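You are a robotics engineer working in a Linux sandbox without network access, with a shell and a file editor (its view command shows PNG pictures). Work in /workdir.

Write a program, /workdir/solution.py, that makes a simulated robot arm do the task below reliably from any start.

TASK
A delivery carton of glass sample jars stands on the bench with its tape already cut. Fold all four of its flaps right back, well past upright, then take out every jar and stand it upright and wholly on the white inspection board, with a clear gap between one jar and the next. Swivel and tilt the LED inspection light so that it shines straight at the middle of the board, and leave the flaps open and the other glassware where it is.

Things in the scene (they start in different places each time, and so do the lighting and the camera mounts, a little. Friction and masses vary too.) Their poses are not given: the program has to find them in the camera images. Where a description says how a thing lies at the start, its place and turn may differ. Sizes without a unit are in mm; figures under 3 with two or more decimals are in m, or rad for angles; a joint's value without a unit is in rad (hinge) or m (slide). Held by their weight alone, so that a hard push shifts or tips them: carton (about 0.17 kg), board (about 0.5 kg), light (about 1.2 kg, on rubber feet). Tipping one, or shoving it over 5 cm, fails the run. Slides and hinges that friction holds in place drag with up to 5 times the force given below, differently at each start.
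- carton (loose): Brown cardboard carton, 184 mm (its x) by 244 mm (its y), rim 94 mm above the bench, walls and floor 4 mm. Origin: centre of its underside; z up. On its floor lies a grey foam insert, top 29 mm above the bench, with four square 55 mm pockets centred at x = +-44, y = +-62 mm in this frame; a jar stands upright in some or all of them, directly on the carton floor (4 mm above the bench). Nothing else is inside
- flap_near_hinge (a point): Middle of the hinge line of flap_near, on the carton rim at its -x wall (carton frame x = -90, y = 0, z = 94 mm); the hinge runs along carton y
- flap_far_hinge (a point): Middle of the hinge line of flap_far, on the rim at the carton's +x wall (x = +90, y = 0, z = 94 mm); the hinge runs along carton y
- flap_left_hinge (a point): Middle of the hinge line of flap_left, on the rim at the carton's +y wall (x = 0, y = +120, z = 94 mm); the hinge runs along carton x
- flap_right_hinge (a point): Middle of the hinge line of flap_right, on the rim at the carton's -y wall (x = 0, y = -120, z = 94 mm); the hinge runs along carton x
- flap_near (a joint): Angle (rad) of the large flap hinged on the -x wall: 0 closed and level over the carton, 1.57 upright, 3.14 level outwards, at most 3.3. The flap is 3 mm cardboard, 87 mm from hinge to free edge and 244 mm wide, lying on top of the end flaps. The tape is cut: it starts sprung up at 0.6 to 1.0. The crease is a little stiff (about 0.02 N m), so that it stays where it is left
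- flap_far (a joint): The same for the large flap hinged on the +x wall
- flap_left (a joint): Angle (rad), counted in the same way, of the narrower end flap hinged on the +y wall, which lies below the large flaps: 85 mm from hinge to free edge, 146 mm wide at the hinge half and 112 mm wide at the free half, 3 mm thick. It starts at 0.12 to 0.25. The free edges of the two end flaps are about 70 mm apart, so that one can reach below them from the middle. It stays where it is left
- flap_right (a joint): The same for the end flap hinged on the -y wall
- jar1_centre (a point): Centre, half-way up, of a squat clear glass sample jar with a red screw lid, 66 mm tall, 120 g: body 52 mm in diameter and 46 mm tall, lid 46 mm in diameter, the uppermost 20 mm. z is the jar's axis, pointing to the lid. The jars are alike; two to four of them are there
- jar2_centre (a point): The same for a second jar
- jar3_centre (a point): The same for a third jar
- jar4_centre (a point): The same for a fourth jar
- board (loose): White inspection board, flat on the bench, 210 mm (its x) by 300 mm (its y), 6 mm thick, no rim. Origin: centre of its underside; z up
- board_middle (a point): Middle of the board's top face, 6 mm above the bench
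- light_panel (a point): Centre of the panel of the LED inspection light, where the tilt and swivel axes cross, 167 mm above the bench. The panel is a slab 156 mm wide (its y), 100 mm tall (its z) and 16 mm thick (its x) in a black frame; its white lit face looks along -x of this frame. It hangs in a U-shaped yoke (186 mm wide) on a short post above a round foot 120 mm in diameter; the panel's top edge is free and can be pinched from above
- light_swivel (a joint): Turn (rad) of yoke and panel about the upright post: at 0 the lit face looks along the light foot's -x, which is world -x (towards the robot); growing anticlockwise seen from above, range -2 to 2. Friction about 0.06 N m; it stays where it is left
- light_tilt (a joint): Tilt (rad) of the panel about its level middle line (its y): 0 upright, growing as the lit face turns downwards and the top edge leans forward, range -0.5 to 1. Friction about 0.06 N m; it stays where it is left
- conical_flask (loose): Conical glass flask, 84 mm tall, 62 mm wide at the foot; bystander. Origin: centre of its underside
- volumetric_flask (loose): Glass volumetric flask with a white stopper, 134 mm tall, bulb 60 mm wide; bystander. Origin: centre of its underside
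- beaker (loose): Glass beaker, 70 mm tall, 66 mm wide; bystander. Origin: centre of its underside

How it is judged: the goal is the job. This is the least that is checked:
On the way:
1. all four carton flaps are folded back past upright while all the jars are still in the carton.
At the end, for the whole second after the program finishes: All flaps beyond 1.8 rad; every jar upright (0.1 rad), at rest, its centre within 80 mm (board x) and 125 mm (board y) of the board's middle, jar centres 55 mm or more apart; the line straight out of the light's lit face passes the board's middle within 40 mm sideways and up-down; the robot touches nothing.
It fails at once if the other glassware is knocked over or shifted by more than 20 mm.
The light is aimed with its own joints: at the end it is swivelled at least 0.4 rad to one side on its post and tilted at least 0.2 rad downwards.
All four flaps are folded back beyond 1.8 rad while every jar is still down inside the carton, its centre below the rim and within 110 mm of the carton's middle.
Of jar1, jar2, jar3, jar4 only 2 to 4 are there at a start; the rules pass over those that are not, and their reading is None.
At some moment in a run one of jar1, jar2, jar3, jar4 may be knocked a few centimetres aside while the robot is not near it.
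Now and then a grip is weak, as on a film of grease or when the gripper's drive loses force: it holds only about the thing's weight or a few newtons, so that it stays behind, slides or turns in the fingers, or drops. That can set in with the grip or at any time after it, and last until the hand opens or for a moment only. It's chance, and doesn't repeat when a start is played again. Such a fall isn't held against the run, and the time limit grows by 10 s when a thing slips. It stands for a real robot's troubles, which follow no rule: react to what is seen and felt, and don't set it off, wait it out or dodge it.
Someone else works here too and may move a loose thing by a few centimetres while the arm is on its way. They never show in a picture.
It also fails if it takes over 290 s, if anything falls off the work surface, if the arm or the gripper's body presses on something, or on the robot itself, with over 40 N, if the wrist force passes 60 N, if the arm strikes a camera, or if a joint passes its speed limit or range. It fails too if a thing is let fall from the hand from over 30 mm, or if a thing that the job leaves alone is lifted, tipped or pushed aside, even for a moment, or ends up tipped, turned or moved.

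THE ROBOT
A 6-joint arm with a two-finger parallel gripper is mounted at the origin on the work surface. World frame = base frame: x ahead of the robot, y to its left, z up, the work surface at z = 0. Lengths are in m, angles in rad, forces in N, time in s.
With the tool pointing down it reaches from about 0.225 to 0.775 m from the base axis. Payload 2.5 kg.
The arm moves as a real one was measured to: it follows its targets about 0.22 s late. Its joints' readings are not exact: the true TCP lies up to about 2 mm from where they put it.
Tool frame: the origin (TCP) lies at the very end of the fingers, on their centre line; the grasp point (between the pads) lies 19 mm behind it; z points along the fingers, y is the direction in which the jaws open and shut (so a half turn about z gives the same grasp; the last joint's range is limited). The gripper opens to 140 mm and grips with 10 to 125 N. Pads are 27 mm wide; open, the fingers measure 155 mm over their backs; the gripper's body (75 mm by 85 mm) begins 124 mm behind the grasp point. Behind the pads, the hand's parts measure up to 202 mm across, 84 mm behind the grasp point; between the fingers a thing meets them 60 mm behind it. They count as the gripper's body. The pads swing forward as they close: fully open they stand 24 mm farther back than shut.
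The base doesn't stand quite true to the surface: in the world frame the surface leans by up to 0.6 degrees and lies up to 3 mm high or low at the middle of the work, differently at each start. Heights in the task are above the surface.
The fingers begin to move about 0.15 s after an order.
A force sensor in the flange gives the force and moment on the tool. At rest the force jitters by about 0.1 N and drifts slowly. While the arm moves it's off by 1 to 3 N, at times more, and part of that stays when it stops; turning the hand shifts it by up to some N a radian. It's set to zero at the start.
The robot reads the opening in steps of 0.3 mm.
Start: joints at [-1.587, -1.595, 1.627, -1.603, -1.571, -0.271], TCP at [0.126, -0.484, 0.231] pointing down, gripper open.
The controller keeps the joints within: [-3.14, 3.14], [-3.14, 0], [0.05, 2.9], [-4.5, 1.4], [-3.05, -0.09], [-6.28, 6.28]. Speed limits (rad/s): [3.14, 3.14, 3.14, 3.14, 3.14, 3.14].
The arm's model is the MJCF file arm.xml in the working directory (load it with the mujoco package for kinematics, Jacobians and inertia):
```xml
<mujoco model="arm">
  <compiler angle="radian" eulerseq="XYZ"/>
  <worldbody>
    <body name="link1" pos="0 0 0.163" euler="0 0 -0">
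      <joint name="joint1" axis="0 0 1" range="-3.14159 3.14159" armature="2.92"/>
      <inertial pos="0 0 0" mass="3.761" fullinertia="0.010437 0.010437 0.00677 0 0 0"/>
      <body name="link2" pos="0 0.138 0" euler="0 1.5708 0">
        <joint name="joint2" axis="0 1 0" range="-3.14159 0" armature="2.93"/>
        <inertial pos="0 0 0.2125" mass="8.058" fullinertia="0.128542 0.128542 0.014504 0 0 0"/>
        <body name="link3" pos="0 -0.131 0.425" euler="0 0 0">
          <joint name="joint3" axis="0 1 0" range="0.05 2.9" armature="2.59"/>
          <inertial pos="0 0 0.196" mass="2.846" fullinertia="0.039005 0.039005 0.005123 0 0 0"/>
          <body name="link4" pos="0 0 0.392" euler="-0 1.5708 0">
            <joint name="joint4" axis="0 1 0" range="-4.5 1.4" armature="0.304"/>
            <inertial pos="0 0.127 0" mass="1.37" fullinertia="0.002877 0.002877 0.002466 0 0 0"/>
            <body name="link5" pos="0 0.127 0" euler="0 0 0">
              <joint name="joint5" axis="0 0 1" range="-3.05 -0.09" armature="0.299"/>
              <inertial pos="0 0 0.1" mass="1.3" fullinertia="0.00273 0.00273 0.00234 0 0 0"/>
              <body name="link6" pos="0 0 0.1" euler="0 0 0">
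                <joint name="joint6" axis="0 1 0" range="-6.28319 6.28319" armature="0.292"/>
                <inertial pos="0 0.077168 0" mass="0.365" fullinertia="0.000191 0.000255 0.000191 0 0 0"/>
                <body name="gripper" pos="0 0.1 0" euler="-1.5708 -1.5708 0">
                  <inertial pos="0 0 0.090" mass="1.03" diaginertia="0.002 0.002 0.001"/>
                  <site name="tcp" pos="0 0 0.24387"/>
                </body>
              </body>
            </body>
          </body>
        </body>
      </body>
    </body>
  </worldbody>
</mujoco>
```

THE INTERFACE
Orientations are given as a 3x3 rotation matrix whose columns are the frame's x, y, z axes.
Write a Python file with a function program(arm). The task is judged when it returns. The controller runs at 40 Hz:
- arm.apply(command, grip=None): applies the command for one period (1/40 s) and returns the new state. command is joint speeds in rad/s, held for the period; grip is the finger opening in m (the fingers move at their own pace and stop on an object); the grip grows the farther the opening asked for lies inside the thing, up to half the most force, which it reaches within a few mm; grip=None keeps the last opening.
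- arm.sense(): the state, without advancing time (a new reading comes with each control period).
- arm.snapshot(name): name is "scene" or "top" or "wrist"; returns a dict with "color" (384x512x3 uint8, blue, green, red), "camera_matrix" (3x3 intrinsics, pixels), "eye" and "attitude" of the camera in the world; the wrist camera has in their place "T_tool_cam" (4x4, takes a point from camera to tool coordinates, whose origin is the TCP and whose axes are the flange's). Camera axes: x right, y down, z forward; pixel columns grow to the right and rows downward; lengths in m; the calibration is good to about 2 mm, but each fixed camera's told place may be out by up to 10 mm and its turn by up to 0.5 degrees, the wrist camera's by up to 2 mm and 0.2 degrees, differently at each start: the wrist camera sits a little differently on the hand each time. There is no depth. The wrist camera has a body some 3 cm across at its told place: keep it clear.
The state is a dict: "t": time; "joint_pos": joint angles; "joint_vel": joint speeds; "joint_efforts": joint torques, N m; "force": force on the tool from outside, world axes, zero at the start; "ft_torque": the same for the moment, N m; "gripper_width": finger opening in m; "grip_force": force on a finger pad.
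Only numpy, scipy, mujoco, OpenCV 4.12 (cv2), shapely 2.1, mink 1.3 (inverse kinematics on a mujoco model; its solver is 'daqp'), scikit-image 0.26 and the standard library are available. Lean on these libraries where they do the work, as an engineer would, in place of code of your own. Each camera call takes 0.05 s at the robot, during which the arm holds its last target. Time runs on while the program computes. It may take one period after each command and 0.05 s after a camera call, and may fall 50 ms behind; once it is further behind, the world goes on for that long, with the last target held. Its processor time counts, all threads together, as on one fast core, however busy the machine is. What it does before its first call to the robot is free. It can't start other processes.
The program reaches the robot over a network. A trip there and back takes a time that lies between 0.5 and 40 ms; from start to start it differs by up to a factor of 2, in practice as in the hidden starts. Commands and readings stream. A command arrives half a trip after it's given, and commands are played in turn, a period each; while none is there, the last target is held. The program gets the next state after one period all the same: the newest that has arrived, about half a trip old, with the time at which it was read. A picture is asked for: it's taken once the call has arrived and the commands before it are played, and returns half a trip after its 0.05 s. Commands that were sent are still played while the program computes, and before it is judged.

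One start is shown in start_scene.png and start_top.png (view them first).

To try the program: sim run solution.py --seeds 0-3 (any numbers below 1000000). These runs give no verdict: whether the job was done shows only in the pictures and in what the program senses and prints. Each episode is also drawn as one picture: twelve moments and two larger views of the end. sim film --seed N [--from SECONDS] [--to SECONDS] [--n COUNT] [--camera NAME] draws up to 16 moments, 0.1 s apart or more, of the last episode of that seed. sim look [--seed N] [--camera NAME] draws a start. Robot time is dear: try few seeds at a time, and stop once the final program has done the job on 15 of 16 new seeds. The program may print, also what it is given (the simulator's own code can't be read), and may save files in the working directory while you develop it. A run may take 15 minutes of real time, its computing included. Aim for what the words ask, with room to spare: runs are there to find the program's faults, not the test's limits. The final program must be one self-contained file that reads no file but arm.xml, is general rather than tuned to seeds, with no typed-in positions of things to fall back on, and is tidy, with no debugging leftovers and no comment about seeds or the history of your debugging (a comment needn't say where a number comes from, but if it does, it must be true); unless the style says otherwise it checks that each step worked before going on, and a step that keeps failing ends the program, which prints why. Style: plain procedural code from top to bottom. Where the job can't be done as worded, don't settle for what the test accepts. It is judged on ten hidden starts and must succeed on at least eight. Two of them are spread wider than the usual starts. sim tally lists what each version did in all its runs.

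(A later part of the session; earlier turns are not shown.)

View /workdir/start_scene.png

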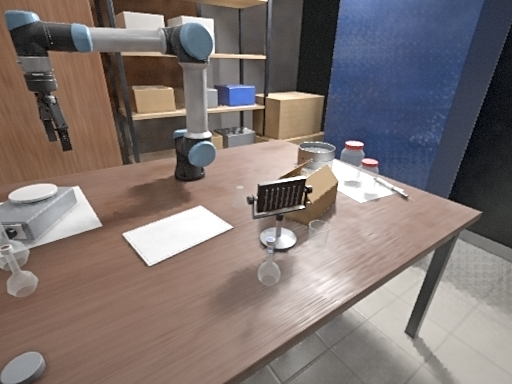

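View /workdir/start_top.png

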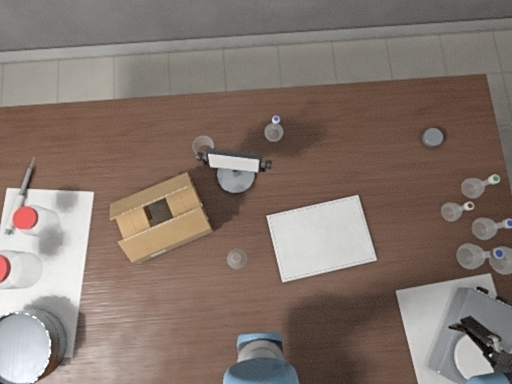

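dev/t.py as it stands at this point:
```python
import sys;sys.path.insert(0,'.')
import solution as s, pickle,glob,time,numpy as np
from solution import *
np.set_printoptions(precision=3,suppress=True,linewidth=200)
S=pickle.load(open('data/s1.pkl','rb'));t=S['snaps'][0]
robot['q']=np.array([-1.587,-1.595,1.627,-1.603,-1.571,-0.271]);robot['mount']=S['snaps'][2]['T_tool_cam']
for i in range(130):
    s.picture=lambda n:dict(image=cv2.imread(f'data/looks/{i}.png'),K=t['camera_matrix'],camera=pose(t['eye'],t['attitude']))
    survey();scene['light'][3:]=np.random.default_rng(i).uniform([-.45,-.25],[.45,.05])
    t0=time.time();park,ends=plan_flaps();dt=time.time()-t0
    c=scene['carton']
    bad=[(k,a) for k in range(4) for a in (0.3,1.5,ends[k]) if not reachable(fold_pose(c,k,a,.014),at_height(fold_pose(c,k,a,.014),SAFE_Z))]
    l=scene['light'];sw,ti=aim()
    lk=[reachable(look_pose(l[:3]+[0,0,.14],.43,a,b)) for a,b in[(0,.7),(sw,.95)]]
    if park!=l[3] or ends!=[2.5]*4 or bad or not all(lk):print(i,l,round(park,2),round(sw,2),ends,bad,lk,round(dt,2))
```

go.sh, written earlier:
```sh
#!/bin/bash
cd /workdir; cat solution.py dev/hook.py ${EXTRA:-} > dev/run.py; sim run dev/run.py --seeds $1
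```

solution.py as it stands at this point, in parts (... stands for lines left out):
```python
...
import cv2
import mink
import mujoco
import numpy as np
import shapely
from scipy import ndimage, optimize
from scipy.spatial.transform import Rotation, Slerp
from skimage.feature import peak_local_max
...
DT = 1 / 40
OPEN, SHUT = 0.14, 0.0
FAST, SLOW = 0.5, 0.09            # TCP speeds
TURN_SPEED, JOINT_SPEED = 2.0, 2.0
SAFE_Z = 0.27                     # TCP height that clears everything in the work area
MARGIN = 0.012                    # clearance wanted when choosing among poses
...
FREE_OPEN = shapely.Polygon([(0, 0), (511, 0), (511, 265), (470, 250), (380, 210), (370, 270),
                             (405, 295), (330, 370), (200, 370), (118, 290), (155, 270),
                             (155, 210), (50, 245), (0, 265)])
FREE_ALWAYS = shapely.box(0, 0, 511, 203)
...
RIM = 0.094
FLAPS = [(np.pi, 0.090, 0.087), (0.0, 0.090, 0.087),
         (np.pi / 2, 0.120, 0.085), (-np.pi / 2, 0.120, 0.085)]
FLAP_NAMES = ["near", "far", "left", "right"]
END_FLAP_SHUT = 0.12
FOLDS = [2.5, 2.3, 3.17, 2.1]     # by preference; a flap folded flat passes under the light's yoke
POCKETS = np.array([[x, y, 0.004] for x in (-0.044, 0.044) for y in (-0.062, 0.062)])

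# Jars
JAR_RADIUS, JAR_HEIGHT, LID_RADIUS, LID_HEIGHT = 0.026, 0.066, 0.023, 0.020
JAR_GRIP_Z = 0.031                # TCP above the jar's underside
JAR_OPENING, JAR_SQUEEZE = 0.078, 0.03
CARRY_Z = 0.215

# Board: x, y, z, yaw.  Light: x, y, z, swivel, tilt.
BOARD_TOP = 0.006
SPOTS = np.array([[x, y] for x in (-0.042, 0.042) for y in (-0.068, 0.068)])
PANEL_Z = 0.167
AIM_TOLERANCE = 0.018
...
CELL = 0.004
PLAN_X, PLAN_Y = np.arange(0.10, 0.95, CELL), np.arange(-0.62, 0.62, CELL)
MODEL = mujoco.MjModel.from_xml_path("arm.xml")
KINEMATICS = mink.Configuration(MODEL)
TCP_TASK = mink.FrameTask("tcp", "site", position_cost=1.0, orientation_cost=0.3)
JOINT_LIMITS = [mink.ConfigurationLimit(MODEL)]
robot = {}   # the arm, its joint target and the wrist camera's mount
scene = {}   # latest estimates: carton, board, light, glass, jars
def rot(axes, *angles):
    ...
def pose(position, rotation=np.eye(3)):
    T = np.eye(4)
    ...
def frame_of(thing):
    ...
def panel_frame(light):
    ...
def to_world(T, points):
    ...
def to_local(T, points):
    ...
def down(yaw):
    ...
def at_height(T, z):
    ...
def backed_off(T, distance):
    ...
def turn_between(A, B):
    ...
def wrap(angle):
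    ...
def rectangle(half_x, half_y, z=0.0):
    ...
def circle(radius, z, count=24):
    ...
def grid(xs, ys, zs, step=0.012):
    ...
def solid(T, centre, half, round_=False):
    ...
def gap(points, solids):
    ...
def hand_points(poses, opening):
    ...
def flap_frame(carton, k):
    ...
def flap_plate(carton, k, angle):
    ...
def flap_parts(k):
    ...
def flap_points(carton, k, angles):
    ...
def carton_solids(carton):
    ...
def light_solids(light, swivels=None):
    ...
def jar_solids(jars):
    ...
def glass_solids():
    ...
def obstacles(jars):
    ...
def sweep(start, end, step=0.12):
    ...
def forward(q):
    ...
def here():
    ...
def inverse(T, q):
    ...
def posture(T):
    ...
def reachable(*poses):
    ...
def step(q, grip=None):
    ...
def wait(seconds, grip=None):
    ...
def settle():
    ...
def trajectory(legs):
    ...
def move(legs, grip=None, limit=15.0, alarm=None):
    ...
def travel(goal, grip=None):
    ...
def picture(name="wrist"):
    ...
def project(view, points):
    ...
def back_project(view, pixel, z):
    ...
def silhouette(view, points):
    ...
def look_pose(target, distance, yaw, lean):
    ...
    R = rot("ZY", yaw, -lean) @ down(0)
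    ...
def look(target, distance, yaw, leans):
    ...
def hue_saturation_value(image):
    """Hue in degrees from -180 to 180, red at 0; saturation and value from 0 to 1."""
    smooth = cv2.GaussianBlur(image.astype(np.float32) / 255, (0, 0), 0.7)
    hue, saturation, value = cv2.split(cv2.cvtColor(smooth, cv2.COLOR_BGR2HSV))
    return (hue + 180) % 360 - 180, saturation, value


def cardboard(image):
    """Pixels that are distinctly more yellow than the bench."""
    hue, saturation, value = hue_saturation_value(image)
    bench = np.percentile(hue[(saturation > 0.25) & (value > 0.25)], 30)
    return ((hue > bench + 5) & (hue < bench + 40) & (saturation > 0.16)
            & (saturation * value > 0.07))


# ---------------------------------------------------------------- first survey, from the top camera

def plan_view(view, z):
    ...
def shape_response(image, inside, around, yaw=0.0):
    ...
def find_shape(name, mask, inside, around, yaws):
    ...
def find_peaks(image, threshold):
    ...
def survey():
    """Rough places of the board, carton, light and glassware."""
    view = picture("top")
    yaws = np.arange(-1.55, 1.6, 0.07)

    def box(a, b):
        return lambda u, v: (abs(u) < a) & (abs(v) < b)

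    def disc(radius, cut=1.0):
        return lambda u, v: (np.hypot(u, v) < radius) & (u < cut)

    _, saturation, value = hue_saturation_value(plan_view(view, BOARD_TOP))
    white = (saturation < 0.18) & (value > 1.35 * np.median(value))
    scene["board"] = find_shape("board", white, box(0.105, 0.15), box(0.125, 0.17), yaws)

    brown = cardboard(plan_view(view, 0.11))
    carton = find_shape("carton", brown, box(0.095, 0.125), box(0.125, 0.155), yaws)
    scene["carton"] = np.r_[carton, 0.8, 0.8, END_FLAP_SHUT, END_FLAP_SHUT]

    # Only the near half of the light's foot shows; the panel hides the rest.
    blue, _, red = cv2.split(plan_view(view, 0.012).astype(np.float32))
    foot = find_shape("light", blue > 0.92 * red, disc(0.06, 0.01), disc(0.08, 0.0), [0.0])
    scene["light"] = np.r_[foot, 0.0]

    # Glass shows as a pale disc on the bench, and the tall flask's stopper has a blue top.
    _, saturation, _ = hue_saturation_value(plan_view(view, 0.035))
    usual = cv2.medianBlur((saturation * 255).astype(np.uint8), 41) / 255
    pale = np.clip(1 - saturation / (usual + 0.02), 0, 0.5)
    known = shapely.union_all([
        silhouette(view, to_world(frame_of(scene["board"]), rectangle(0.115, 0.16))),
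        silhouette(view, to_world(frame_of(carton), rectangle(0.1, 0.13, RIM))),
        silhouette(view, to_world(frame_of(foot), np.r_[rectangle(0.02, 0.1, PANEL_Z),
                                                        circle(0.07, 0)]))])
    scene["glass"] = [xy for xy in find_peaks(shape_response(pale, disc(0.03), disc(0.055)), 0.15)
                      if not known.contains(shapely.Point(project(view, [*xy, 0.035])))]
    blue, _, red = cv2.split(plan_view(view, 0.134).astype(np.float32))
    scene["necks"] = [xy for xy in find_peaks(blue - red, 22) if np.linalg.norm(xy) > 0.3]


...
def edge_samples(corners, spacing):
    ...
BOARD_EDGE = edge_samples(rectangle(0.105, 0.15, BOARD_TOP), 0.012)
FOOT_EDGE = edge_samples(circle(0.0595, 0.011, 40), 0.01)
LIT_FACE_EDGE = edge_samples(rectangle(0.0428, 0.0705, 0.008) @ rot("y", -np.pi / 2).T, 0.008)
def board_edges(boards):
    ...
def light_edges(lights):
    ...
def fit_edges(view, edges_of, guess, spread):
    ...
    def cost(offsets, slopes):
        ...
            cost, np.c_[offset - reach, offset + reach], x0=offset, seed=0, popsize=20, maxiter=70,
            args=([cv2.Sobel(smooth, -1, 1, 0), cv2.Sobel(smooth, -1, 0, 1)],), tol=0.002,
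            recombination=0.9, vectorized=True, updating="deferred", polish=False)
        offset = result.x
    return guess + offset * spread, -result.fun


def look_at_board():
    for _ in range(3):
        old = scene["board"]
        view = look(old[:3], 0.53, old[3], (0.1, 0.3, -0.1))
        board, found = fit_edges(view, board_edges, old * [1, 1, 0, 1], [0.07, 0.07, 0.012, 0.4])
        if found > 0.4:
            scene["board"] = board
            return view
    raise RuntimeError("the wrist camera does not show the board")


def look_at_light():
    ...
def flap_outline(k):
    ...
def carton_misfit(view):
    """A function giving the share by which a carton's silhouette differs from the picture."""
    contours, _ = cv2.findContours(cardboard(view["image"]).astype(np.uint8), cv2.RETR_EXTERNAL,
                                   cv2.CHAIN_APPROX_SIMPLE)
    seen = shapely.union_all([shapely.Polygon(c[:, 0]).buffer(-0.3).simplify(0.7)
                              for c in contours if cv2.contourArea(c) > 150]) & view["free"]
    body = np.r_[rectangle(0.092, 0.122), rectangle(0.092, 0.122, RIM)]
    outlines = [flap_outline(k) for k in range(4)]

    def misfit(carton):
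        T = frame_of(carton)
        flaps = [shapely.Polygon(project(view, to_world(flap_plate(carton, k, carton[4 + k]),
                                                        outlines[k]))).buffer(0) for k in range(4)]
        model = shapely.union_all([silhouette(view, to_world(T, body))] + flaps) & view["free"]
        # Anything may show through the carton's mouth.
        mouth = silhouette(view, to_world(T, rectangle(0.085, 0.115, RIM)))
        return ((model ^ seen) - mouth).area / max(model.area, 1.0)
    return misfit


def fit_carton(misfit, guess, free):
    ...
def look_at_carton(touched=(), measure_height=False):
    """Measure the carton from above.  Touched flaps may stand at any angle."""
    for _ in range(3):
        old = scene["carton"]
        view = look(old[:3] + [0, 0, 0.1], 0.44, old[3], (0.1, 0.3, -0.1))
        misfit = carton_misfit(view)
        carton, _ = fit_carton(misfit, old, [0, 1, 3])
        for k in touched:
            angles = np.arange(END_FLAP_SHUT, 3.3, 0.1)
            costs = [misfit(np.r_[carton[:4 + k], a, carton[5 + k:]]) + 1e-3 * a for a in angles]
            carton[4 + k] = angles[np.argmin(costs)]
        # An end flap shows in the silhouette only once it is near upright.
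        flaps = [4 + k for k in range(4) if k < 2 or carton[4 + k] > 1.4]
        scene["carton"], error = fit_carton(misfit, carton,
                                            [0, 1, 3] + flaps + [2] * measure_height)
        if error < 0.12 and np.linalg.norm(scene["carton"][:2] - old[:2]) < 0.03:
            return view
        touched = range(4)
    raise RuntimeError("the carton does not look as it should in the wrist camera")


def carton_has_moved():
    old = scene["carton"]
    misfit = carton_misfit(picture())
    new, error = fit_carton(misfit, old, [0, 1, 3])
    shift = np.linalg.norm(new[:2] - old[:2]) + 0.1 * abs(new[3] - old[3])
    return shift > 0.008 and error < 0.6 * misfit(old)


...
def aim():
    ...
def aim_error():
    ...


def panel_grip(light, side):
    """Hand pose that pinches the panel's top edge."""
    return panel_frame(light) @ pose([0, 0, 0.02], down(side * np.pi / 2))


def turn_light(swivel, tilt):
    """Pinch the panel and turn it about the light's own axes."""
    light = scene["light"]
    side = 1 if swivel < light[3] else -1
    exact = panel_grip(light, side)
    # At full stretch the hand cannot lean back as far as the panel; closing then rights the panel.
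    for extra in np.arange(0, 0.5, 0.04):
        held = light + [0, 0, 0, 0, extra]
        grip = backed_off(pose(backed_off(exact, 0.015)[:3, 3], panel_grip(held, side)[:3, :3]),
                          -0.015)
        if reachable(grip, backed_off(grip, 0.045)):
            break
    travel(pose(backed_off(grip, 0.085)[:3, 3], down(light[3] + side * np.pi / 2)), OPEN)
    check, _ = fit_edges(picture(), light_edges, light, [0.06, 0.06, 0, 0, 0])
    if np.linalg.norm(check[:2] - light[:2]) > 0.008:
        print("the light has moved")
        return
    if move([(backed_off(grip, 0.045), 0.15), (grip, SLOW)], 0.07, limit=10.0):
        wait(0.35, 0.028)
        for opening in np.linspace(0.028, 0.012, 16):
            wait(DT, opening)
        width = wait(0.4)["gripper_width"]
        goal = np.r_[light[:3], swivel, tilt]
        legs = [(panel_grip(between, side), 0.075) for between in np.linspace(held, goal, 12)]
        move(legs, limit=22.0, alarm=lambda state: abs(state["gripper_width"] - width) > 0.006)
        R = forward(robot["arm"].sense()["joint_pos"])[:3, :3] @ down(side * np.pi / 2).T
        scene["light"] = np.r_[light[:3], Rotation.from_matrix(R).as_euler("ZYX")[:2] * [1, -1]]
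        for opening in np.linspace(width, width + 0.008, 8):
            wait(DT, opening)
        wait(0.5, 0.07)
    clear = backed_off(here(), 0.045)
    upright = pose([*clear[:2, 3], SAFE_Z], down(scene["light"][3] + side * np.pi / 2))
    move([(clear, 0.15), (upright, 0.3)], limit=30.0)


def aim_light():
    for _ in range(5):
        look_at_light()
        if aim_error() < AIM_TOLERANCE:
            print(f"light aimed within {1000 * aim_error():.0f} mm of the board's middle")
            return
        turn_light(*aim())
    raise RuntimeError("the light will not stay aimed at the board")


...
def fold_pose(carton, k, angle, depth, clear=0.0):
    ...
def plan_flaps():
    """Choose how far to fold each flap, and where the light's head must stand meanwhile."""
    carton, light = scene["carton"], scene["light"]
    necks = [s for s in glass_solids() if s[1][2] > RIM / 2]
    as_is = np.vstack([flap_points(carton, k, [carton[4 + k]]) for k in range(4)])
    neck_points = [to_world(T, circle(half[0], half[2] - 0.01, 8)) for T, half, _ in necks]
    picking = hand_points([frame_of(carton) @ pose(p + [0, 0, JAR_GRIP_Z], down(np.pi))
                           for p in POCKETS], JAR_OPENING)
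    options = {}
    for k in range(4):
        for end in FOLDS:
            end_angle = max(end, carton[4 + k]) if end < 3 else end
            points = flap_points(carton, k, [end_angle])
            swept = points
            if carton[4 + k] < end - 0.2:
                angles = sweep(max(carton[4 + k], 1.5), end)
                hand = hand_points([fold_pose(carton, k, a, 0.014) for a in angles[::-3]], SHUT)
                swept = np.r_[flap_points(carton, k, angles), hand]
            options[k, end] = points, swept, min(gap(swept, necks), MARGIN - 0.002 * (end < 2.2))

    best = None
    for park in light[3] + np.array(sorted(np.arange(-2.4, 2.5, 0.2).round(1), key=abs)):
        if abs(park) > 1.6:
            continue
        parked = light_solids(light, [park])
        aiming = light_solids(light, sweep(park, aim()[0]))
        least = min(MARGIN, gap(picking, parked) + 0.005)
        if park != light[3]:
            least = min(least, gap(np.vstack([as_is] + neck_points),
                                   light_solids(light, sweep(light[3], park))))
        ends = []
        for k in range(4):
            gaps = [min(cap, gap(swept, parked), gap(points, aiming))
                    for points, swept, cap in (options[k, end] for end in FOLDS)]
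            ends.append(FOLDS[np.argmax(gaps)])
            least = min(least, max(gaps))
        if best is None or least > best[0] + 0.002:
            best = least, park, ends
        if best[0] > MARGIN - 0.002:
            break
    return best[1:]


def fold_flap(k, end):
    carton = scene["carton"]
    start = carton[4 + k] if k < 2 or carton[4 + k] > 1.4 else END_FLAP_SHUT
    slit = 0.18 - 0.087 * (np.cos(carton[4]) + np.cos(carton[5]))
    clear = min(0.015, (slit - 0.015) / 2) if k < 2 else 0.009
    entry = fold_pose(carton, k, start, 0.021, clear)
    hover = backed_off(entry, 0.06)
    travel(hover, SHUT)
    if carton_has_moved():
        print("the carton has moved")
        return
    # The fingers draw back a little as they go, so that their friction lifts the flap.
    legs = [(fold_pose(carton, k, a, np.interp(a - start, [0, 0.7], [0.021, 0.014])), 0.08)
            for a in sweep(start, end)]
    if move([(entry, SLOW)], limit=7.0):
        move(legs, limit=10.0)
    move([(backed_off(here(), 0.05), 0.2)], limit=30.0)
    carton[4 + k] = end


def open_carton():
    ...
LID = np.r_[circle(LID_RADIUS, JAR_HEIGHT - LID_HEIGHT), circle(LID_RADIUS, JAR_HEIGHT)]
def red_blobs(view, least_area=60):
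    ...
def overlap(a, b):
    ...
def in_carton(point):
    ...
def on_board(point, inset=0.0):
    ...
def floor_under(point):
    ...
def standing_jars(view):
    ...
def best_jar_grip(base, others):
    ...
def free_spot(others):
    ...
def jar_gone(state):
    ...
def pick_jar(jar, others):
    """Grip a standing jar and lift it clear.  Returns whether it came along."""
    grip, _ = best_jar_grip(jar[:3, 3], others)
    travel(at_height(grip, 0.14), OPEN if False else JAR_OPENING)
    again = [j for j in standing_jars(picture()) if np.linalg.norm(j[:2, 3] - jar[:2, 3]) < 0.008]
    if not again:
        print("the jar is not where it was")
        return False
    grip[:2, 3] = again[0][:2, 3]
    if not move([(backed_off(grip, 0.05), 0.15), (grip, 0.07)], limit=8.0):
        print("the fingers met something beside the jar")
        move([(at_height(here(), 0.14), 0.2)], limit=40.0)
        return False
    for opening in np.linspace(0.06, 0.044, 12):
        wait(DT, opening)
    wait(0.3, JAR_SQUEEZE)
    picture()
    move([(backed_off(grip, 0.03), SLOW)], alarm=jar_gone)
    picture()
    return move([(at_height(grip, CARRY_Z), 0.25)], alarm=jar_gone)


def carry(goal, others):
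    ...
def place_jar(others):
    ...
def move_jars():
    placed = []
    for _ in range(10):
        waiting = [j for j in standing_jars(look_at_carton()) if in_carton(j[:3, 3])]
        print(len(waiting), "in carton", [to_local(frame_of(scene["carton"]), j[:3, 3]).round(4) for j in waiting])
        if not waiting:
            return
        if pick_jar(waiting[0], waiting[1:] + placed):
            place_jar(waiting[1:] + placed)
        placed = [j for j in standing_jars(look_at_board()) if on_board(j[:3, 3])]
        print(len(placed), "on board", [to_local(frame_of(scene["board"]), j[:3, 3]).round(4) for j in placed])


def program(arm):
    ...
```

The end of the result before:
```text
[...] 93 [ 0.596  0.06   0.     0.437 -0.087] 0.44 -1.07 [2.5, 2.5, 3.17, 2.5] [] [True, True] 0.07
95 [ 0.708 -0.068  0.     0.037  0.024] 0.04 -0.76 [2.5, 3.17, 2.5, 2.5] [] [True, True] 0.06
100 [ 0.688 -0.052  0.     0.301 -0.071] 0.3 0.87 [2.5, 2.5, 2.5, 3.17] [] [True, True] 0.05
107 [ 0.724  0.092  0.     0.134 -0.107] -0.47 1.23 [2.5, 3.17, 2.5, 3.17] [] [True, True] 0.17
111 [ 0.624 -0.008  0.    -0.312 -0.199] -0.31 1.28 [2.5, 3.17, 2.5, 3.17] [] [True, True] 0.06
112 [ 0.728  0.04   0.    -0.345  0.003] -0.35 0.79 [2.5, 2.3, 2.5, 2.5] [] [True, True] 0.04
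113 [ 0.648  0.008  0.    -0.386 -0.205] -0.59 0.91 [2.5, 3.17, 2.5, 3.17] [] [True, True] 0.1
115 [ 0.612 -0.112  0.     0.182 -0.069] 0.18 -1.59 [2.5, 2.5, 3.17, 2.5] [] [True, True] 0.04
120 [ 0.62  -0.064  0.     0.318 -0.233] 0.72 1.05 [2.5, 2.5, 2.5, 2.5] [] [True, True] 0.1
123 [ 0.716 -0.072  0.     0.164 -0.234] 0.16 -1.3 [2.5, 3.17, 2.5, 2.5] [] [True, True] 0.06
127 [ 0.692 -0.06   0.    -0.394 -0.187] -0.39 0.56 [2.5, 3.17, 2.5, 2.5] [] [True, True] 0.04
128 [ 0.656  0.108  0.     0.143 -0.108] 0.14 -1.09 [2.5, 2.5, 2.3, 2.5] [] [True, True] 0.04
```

```bash
cd /workdir; time dev/go.sh 0
```

```text
seed 0: ran (62.59 s, 2.98 s of it while the program computed)
  peaks (forces smoothed over 0.04 s; joint_speed as a share of its limit): {'wrist_N': 7.36, 'joint_speed': 0.63}; upsets: ['jar1 knocked at 51.0 s']
  printed:
       3.2 look_at_board [ 0.415 -0.241  0.     0.191]
       4.8 look_at_light (array([ 0.677, -0.082,  0.003, -0.21 , -0.052]), array([0.55, 0.49]))
       7.4 look_at_carton [ 0.511  0.3    0.008 -0.3    0.843  0.73   0.12   0.12 ]
      14.2 fold_flap (0, 2.5)
      17.4 look_at_carton [ 0.511  0.3    0.008 -0.3    2.465  0.736  0.12   0.12 ]
      24.5 fold_flap (1, 2.5)
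      27.6 look_at_carton [ 0.512  0.3    0.008 -0.303  2.471  2.49   0.12   0.12 ]
      29.9 the carton has moved
      29.9 fold_flap (2, 2.5)
      33.2 look_at_carton [ 0.512  0.3    0.008 -0.303  2.471  2.497  0.12   0.12 ]
      35.6 the carton has moved
      35.6 fold_flap (2, 2.5)
      38.8 look_at_carton [ 0.512  0.3    0.008 -0.303  2.47   2.496  0.12   0.12 ]
      41.2 the carton has moved
      41.2 fold_flap (2, 2.5)
      44.5 look_at_carton [ 0.511  0.3    0.008 -0.303  2.471  2.501  0.12   0.12 ]
      46.9 the carton has moved
      46.9 fold_flap (2, 2.5)
      50.2 look_at_carton [ 0.512  0.3    0.008 -0.303  2.471  2.498  0.12   0.12 ]
      58.1 fold_flap (3, 2.5)
      61.3 look_at_carton [ 0.511  0.299  0.008 -0.301  2.483  2.512  0.12   2.373]
      61.3 stopped: the left flap will not fold back
      61.3 saved data/run_520_296.pkl
seed 0 drawn, picture: /workdir/pics/film_6_0.png
1 run

real	1m33.763s
user	0m0.039s
sys	0m0.008s
```

```bash
cd /workdir; cat > dev/views.py <<'EOF'
import sys;sys.path.insert(0,'.')
import pickle
from solution import *
L=pickle.load(open(sys.argv[1],'rb'));V=L['views']
t0,t1=(float(sys.argv[2]),float(sys.argv[3])) if len(sys.argv)>3 else (0,999)
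who=sys.argv[4].split(',') if len(sys.argv)>4 else None
out=[]
for i,v in enumerate(V):
    if not t0<=v['t']<=t1 or (who and v['who'] not in who): continue
    sc=V[i+1]['scene'] if i+1<len(V) else L['scene'];im=v['image'].copy()
    if 'carton' in sc:
        c=sc['carton'];loops=[to_world(flap_plate(c,k,c[4+k]),flap_outline(k)) for k in range(4)] if 'carton' in v['who'] else []
        if v['who'] in('look_at_light','turn_light'): loops=np.split(light_edges(sc['light'][None])[0,0],[LIT_FACE_EDGE.shape[1]])
        if 'board' in v['who']: loops=[board_edges(sc['board'][None])[0,0]]
        for P in loops: cv2.polylines(im,[(project(v,P)*16).astype(np.int32)],True,(0,255,0),1,cv2.LINE_AA,4)
    cv2.putText(im,f"{i} {v['t']:.1f} {v['who']}",(3,14),0,.5,(0,255,255),1);out.append(im)
out=out[:20];n=4 if len(out)>6 else 3
out+=[out[0]*0]*(-len(out)%n)
cv2.imwrite('m.png',np.vstack([np.hstack(out[r:r+n]) for r in range(0,len(out),n)]))
EOF
python dev/views.py data/run_520_296.pkl 2 70
```

View /workdir/m.png

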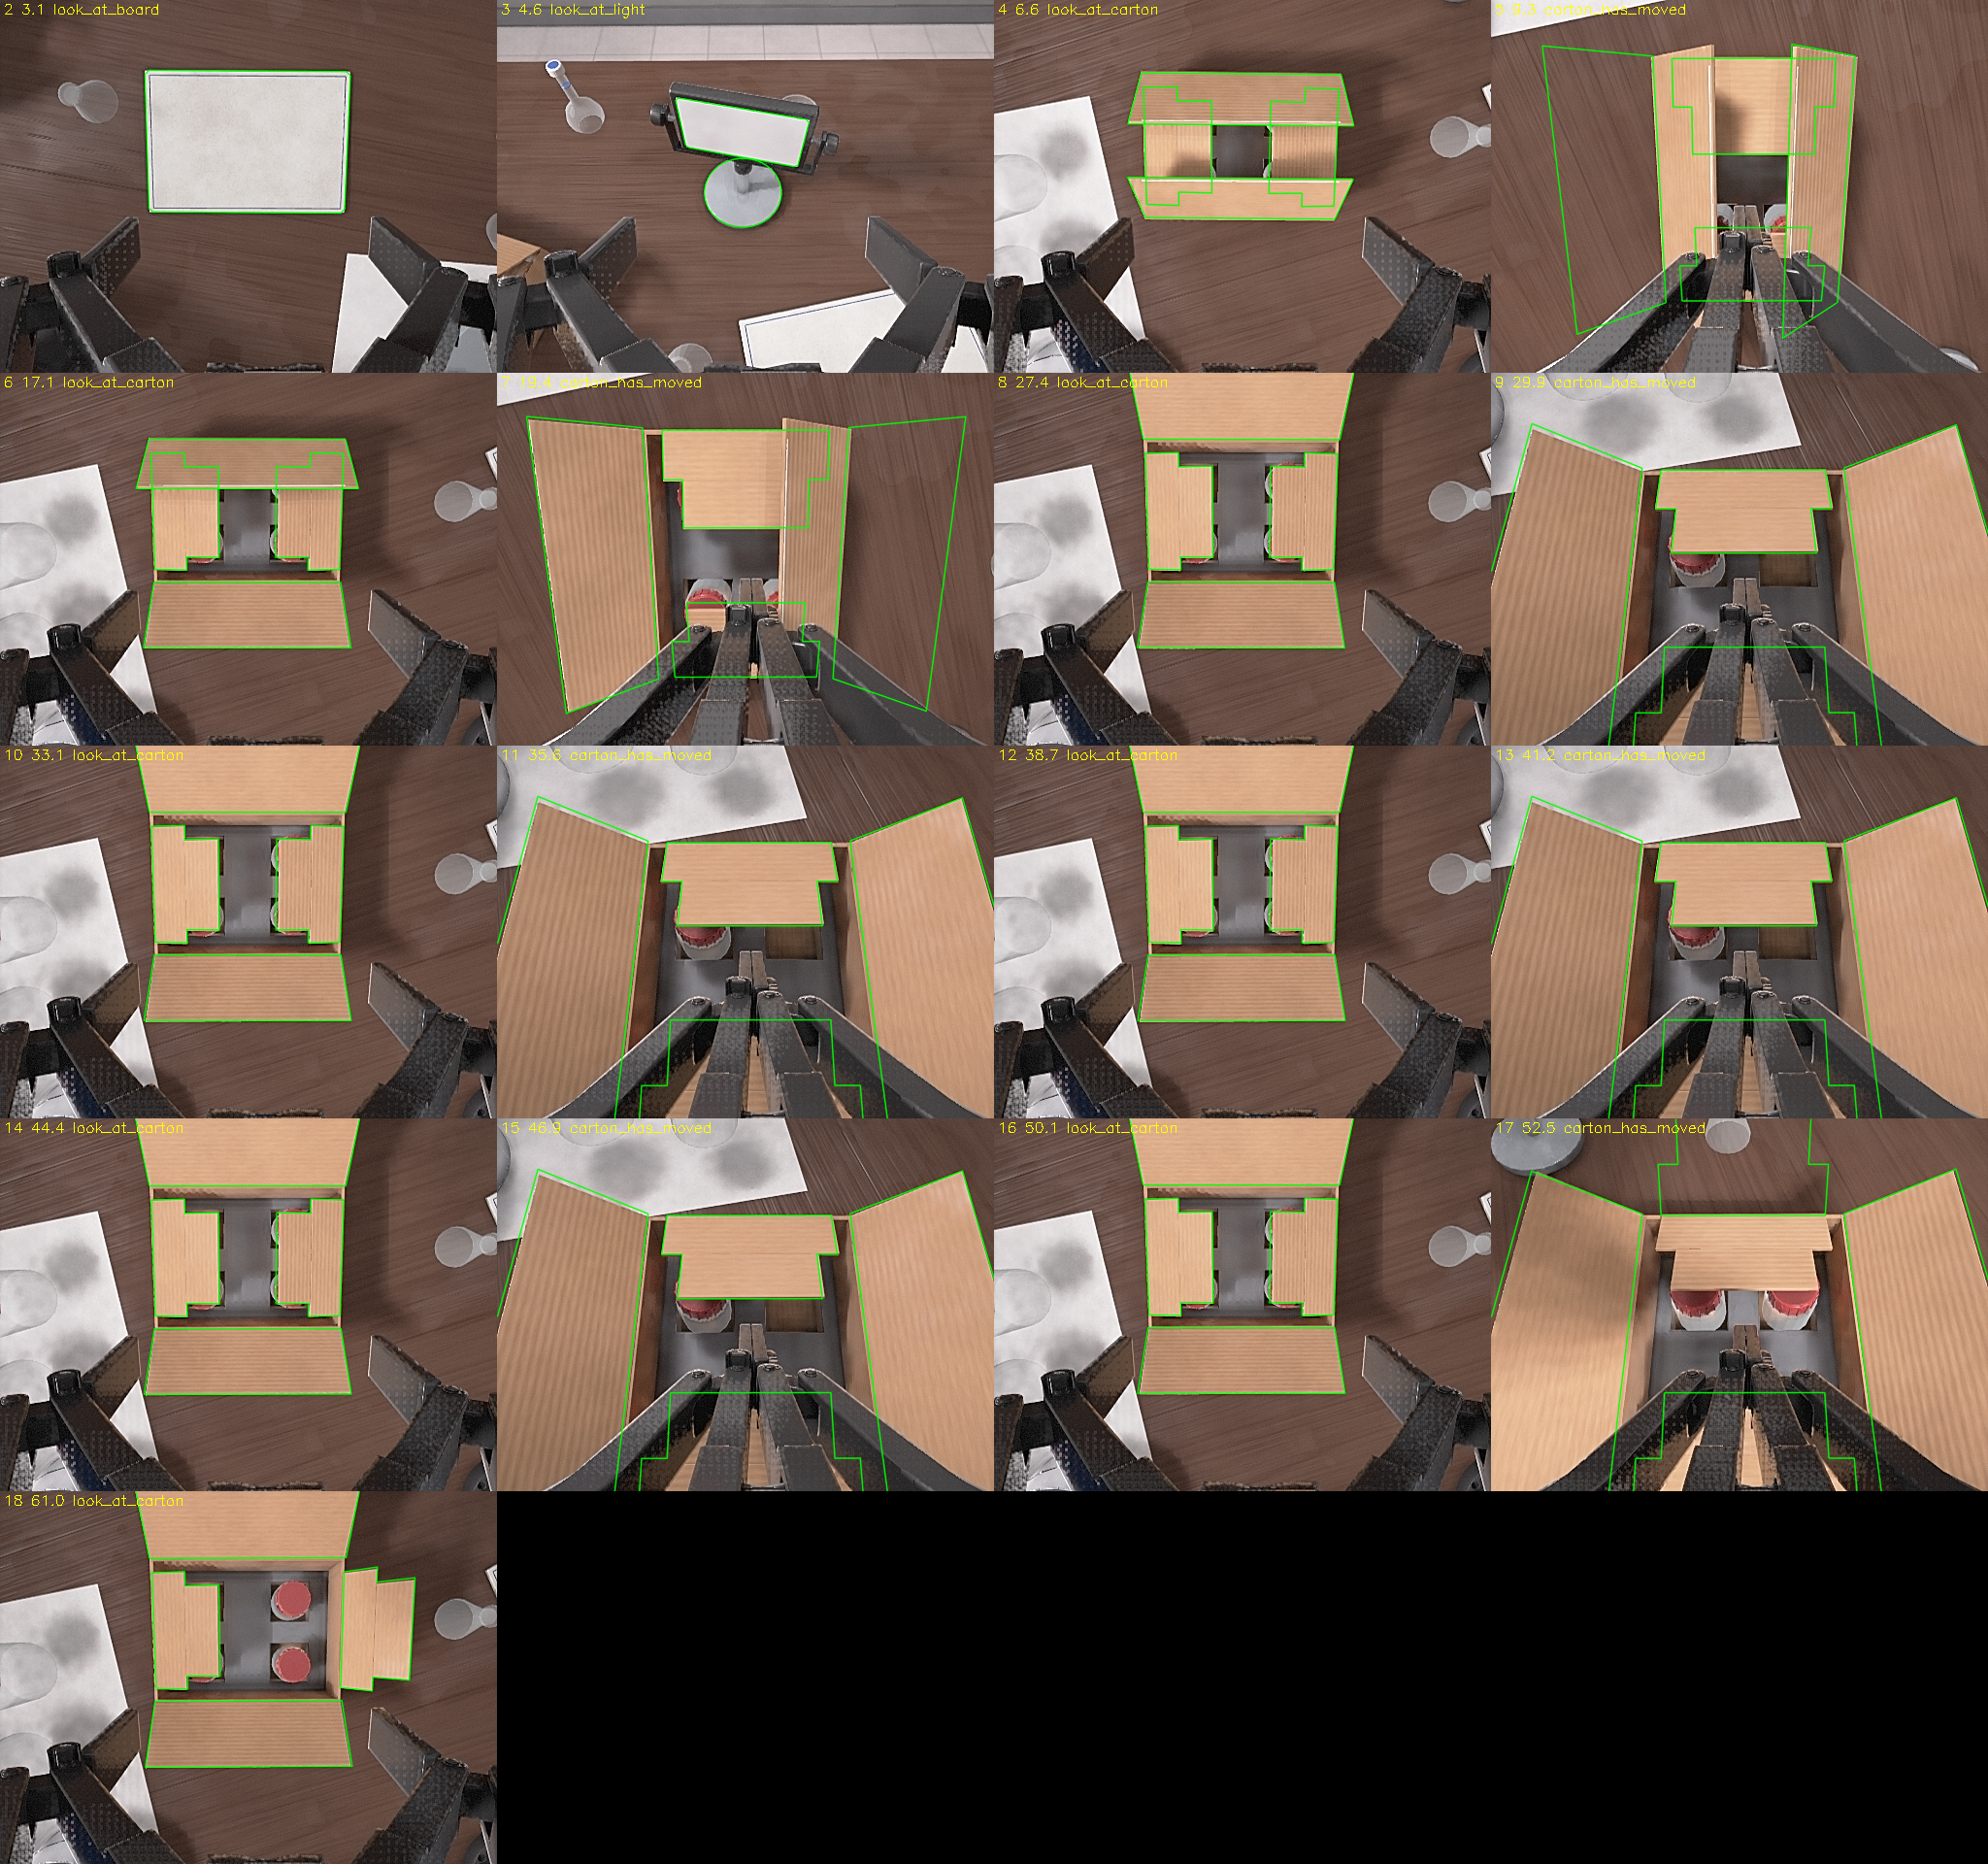

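```bash
cd /workdir; python - <<'EOF'
s=open('solution.py').read()
s=s.replace('''def cardboard(image):
    """Pixels that are distinctly more yellow than the bench."""
    hue, saturation, value = hue_saturation_value(image)
    bench = np.percentile(hue[(saturation > 0.25) & (value > 0.25)], 30)
''','''def bench_hue(image):
    """Hue of the bench, from a picture that shows mostly bench."""
    hue, saturation, value = hue_saturation_value(image)
    return np.median(hue[(saturation > 0.25) & (value > 0.25)])


def cardboard(image, bench):
    """Pixels that are distinctly more yellow than the bench's hue."""
    hue, saturation, value = hue_saturation_value(image)
''')
s=s.replace('''    brown = cardboard(plan_view(view, 0.11))
''','''    plan = plan_view(view, 0.11)
    brown = cardboard(plan, bench_hue(plan))
''')
s=s.replace('''    contours, _ = cv2.findContours(cardboard(view["image"]).astype(np.uint8), cv2.RETR_EXTERNAL,
                                   cv2.CHAIN_APPROX_SIMPLE)
''','''    mask = cardboard(view["image"], scene["bench_hue"]).astype(np.uint8)
    contours, _ = cv2.findContours(mask, cv2.RETR_EXTERNAL, cv2.CHAIN_APPROX_SIMPLE)
''')
s=s.replace('''        look_at_board()
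        look_at_light()
        open''','''        scene["bench_hue"] = bench_hue(look_at_board()["image"])
        look_at_light()
        open''')
s=s.replace("view = look(old[:3] + [0, 0, 0.1], 0.44, old[3], (0.1, 0.3, -0.1))","view = look(to_world(frame_of(old), [0.035, 0, 0.1]), 0.46, old[3], (0.15, 0.3, -0.05))")
s=s.replace("OPEN if False else JAR_OPENING","JAR_OPENING")
open('solution.py','w').write(s)
EOF
cat > dev/t.py <<'EOF'
import sys;sys.path.insert(0,'.')
import pickle
from solution import *
np.set_printoptions(precision=3,suppress=True,linewidth=200)
L=pickle.load(open('data/run_520_296.pkl','rb'));V=L['views'];scene['bench_hue']=bench_hue(V[2]['image']);print(scene)
for v in V:
    if v['who']=='carton_has_moved':
        m=carton_misfit(v);c=v['scene']['carton'];n,e=fit_carton(m,c,[0,1,3]);print(v['t'],m(c),e,n-c)
EOF
python dev/t.py; dev/go.sh 0
```

```text
{'bench_hue': np.float32(16.505997)}
9.3167 0.013787394998893428 0.005722767182709242 [ 0.    -0.001  0.    -0.001  0.     0.     0.     0.   ]
19.3833 0.0288234043030017 0.01372695097088562 [-0.    -0.002  0.     0.001  0.     0.     0.     0.   ]
29.9 0.039935451677143234 0.019228883874492068 [-0.001 -0.003  0.     0.008  0.     0.     0.     0.   ]
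35.5583 0.038751551293725726 0.01926408406961591 [-0.001 -0.003  0.     0.009  0.     0.     0.     0.   ]
41.2167 0.04030728377469163 0.019105817076658725 [-0.001 -0.003  0.     0.009  0.     0.     0.     0.   ]
46.9 0.03802699345231633 0.019003260163718255 [-0.    -0.003  0.     0.009  0.     0.     0.     0.   ]
52.5 0.029589171587691043 0.026103517966307502 [-0.002  0.     0.     0.003  0.     0.     0.     0.   ]
seed 0: ran (125.59 s, 4.93 s of it while the program computed)
  peaks (forces smoothed over 0.04 s; joint_speed as a share of its limit): {'wrist_N': 14.37, 'joint_speed': 0.63}; upsets: ['jar1 knocked at 51.0 s']
  printed:
       3.3 look_at_board [ 0.415 -0.241  0.     0.192]
       5.0 look_at_light (array([ 0.677, -0.082,  0.003, -0.213, -0.051]), array([0.55, 0.49]))
       7.1 look_at_carton [ 0.511  0.299  0.007 -0.301  0.835  0.734  0.12   0.12 ]
      13.9 fold_flap (0, 2.5)
      17.1 look_at_carton [ 0.511  0.3    0.007 -0.301  2.461  0.732  0.12   0.12 ]
      24.1 fold_flap (1, 2.5)
      27.3 look_at_carton [ 0.51   0.3    0.007 -0.299  2.429  2.508  0.12   0.12 ]
      35.1 fold_flap (2, 2.5)
      38.5 look_at_carton [ 0.51   0.3    0.007 -0.3    2.437  2.512  2.463  0.12 ]
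      46.2 fold_flap (3, 2.5)
      49.6 look_at_carton [ 0.51   0.299  0.007 -0.3    2.434  2.48   2.491  2.39 ]
      49.6 flaps folded back to [2.43 2.48 2.49 2.39]
      50.3 look_at_carton [ 0.51   0.299  0.007 -0.3    2.434  2.479  2.488  2.39 ]
      50.3 3 in carton [array([-0.047,  0.064,  0.004]), array([-0.044, -0.062,  0.004]), array([ 0.045, -0.064,  0.004])]
      63.7 move ('ABORT', array([ 0.386, -0.316,  0.041]))
      63.7 touch 0.0034422859934611708
      68.3 look_at_board [ 0.414 -0.241  0.     0.19 ]
      68.3 1 on board [array([-0.04 , -0.072,  0.006])]
      70.7 look_at_carton [ 0.51   0.299  0.007 -0.3    2.434  2.479  2.491  2.39 ]
      70.7 2 in carton [array([-0.048, -0.065,  0.004]), array([ 0.044, -0.063,  0.004])]
      83.8 move ('ABORT', array([ 0.468, -0.3  ,  0.042]))
      83.8 touch 0.004981052421401115
      88.3 look_at_board [ 0.415 -0.241  0.     0.195]
      88.3 2 on board [array([-0.041, -0.071,  0.006]), array([ 0.045, -0.071,  0.006])]
      90.9 look_at_carton [ 0.51   0.299  0.007 -0.299  2.45   2.477  2.49   2.392]
      90.9 1 in carton [array([ 0.044, -0.064,  0.004])]
     103.8 move ('ABORT', array([ 0.36 , -0.182,  0.042]))
     103.8 touch 0.004933017868707666
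     108.4 look_at_board [ 0.414 -0.241  0.     0.194]
     108.4 3 on board [array([-0.042,  0.067,  0.006]), array([-0.04 , -0.071,  0.006]), array([ 0.045, -0.07 ,  0.006])]
     110.8 look_at_carton [ 0.51   0.299  0.007 -0.3    2.454  2.479  2.492  2.393]
     110.8 0 in carton []
     112.7 look_at_light (array([ 0.677, -0.082,  0.003, -0.215, -0.055]), array([0.54, 0.49]))
     124.3 look_at_light (array([ 0.679, -0.083,  0.002,  0.543,  0.491]), array([0.54, 0.49]))
     124.3 light aimed within 2 mm of the board's middle
     124.3 saved data/run_520_296.pkl
seed 0 drawn, picture: /workdir/pics/film_7_0.png
1 run
```

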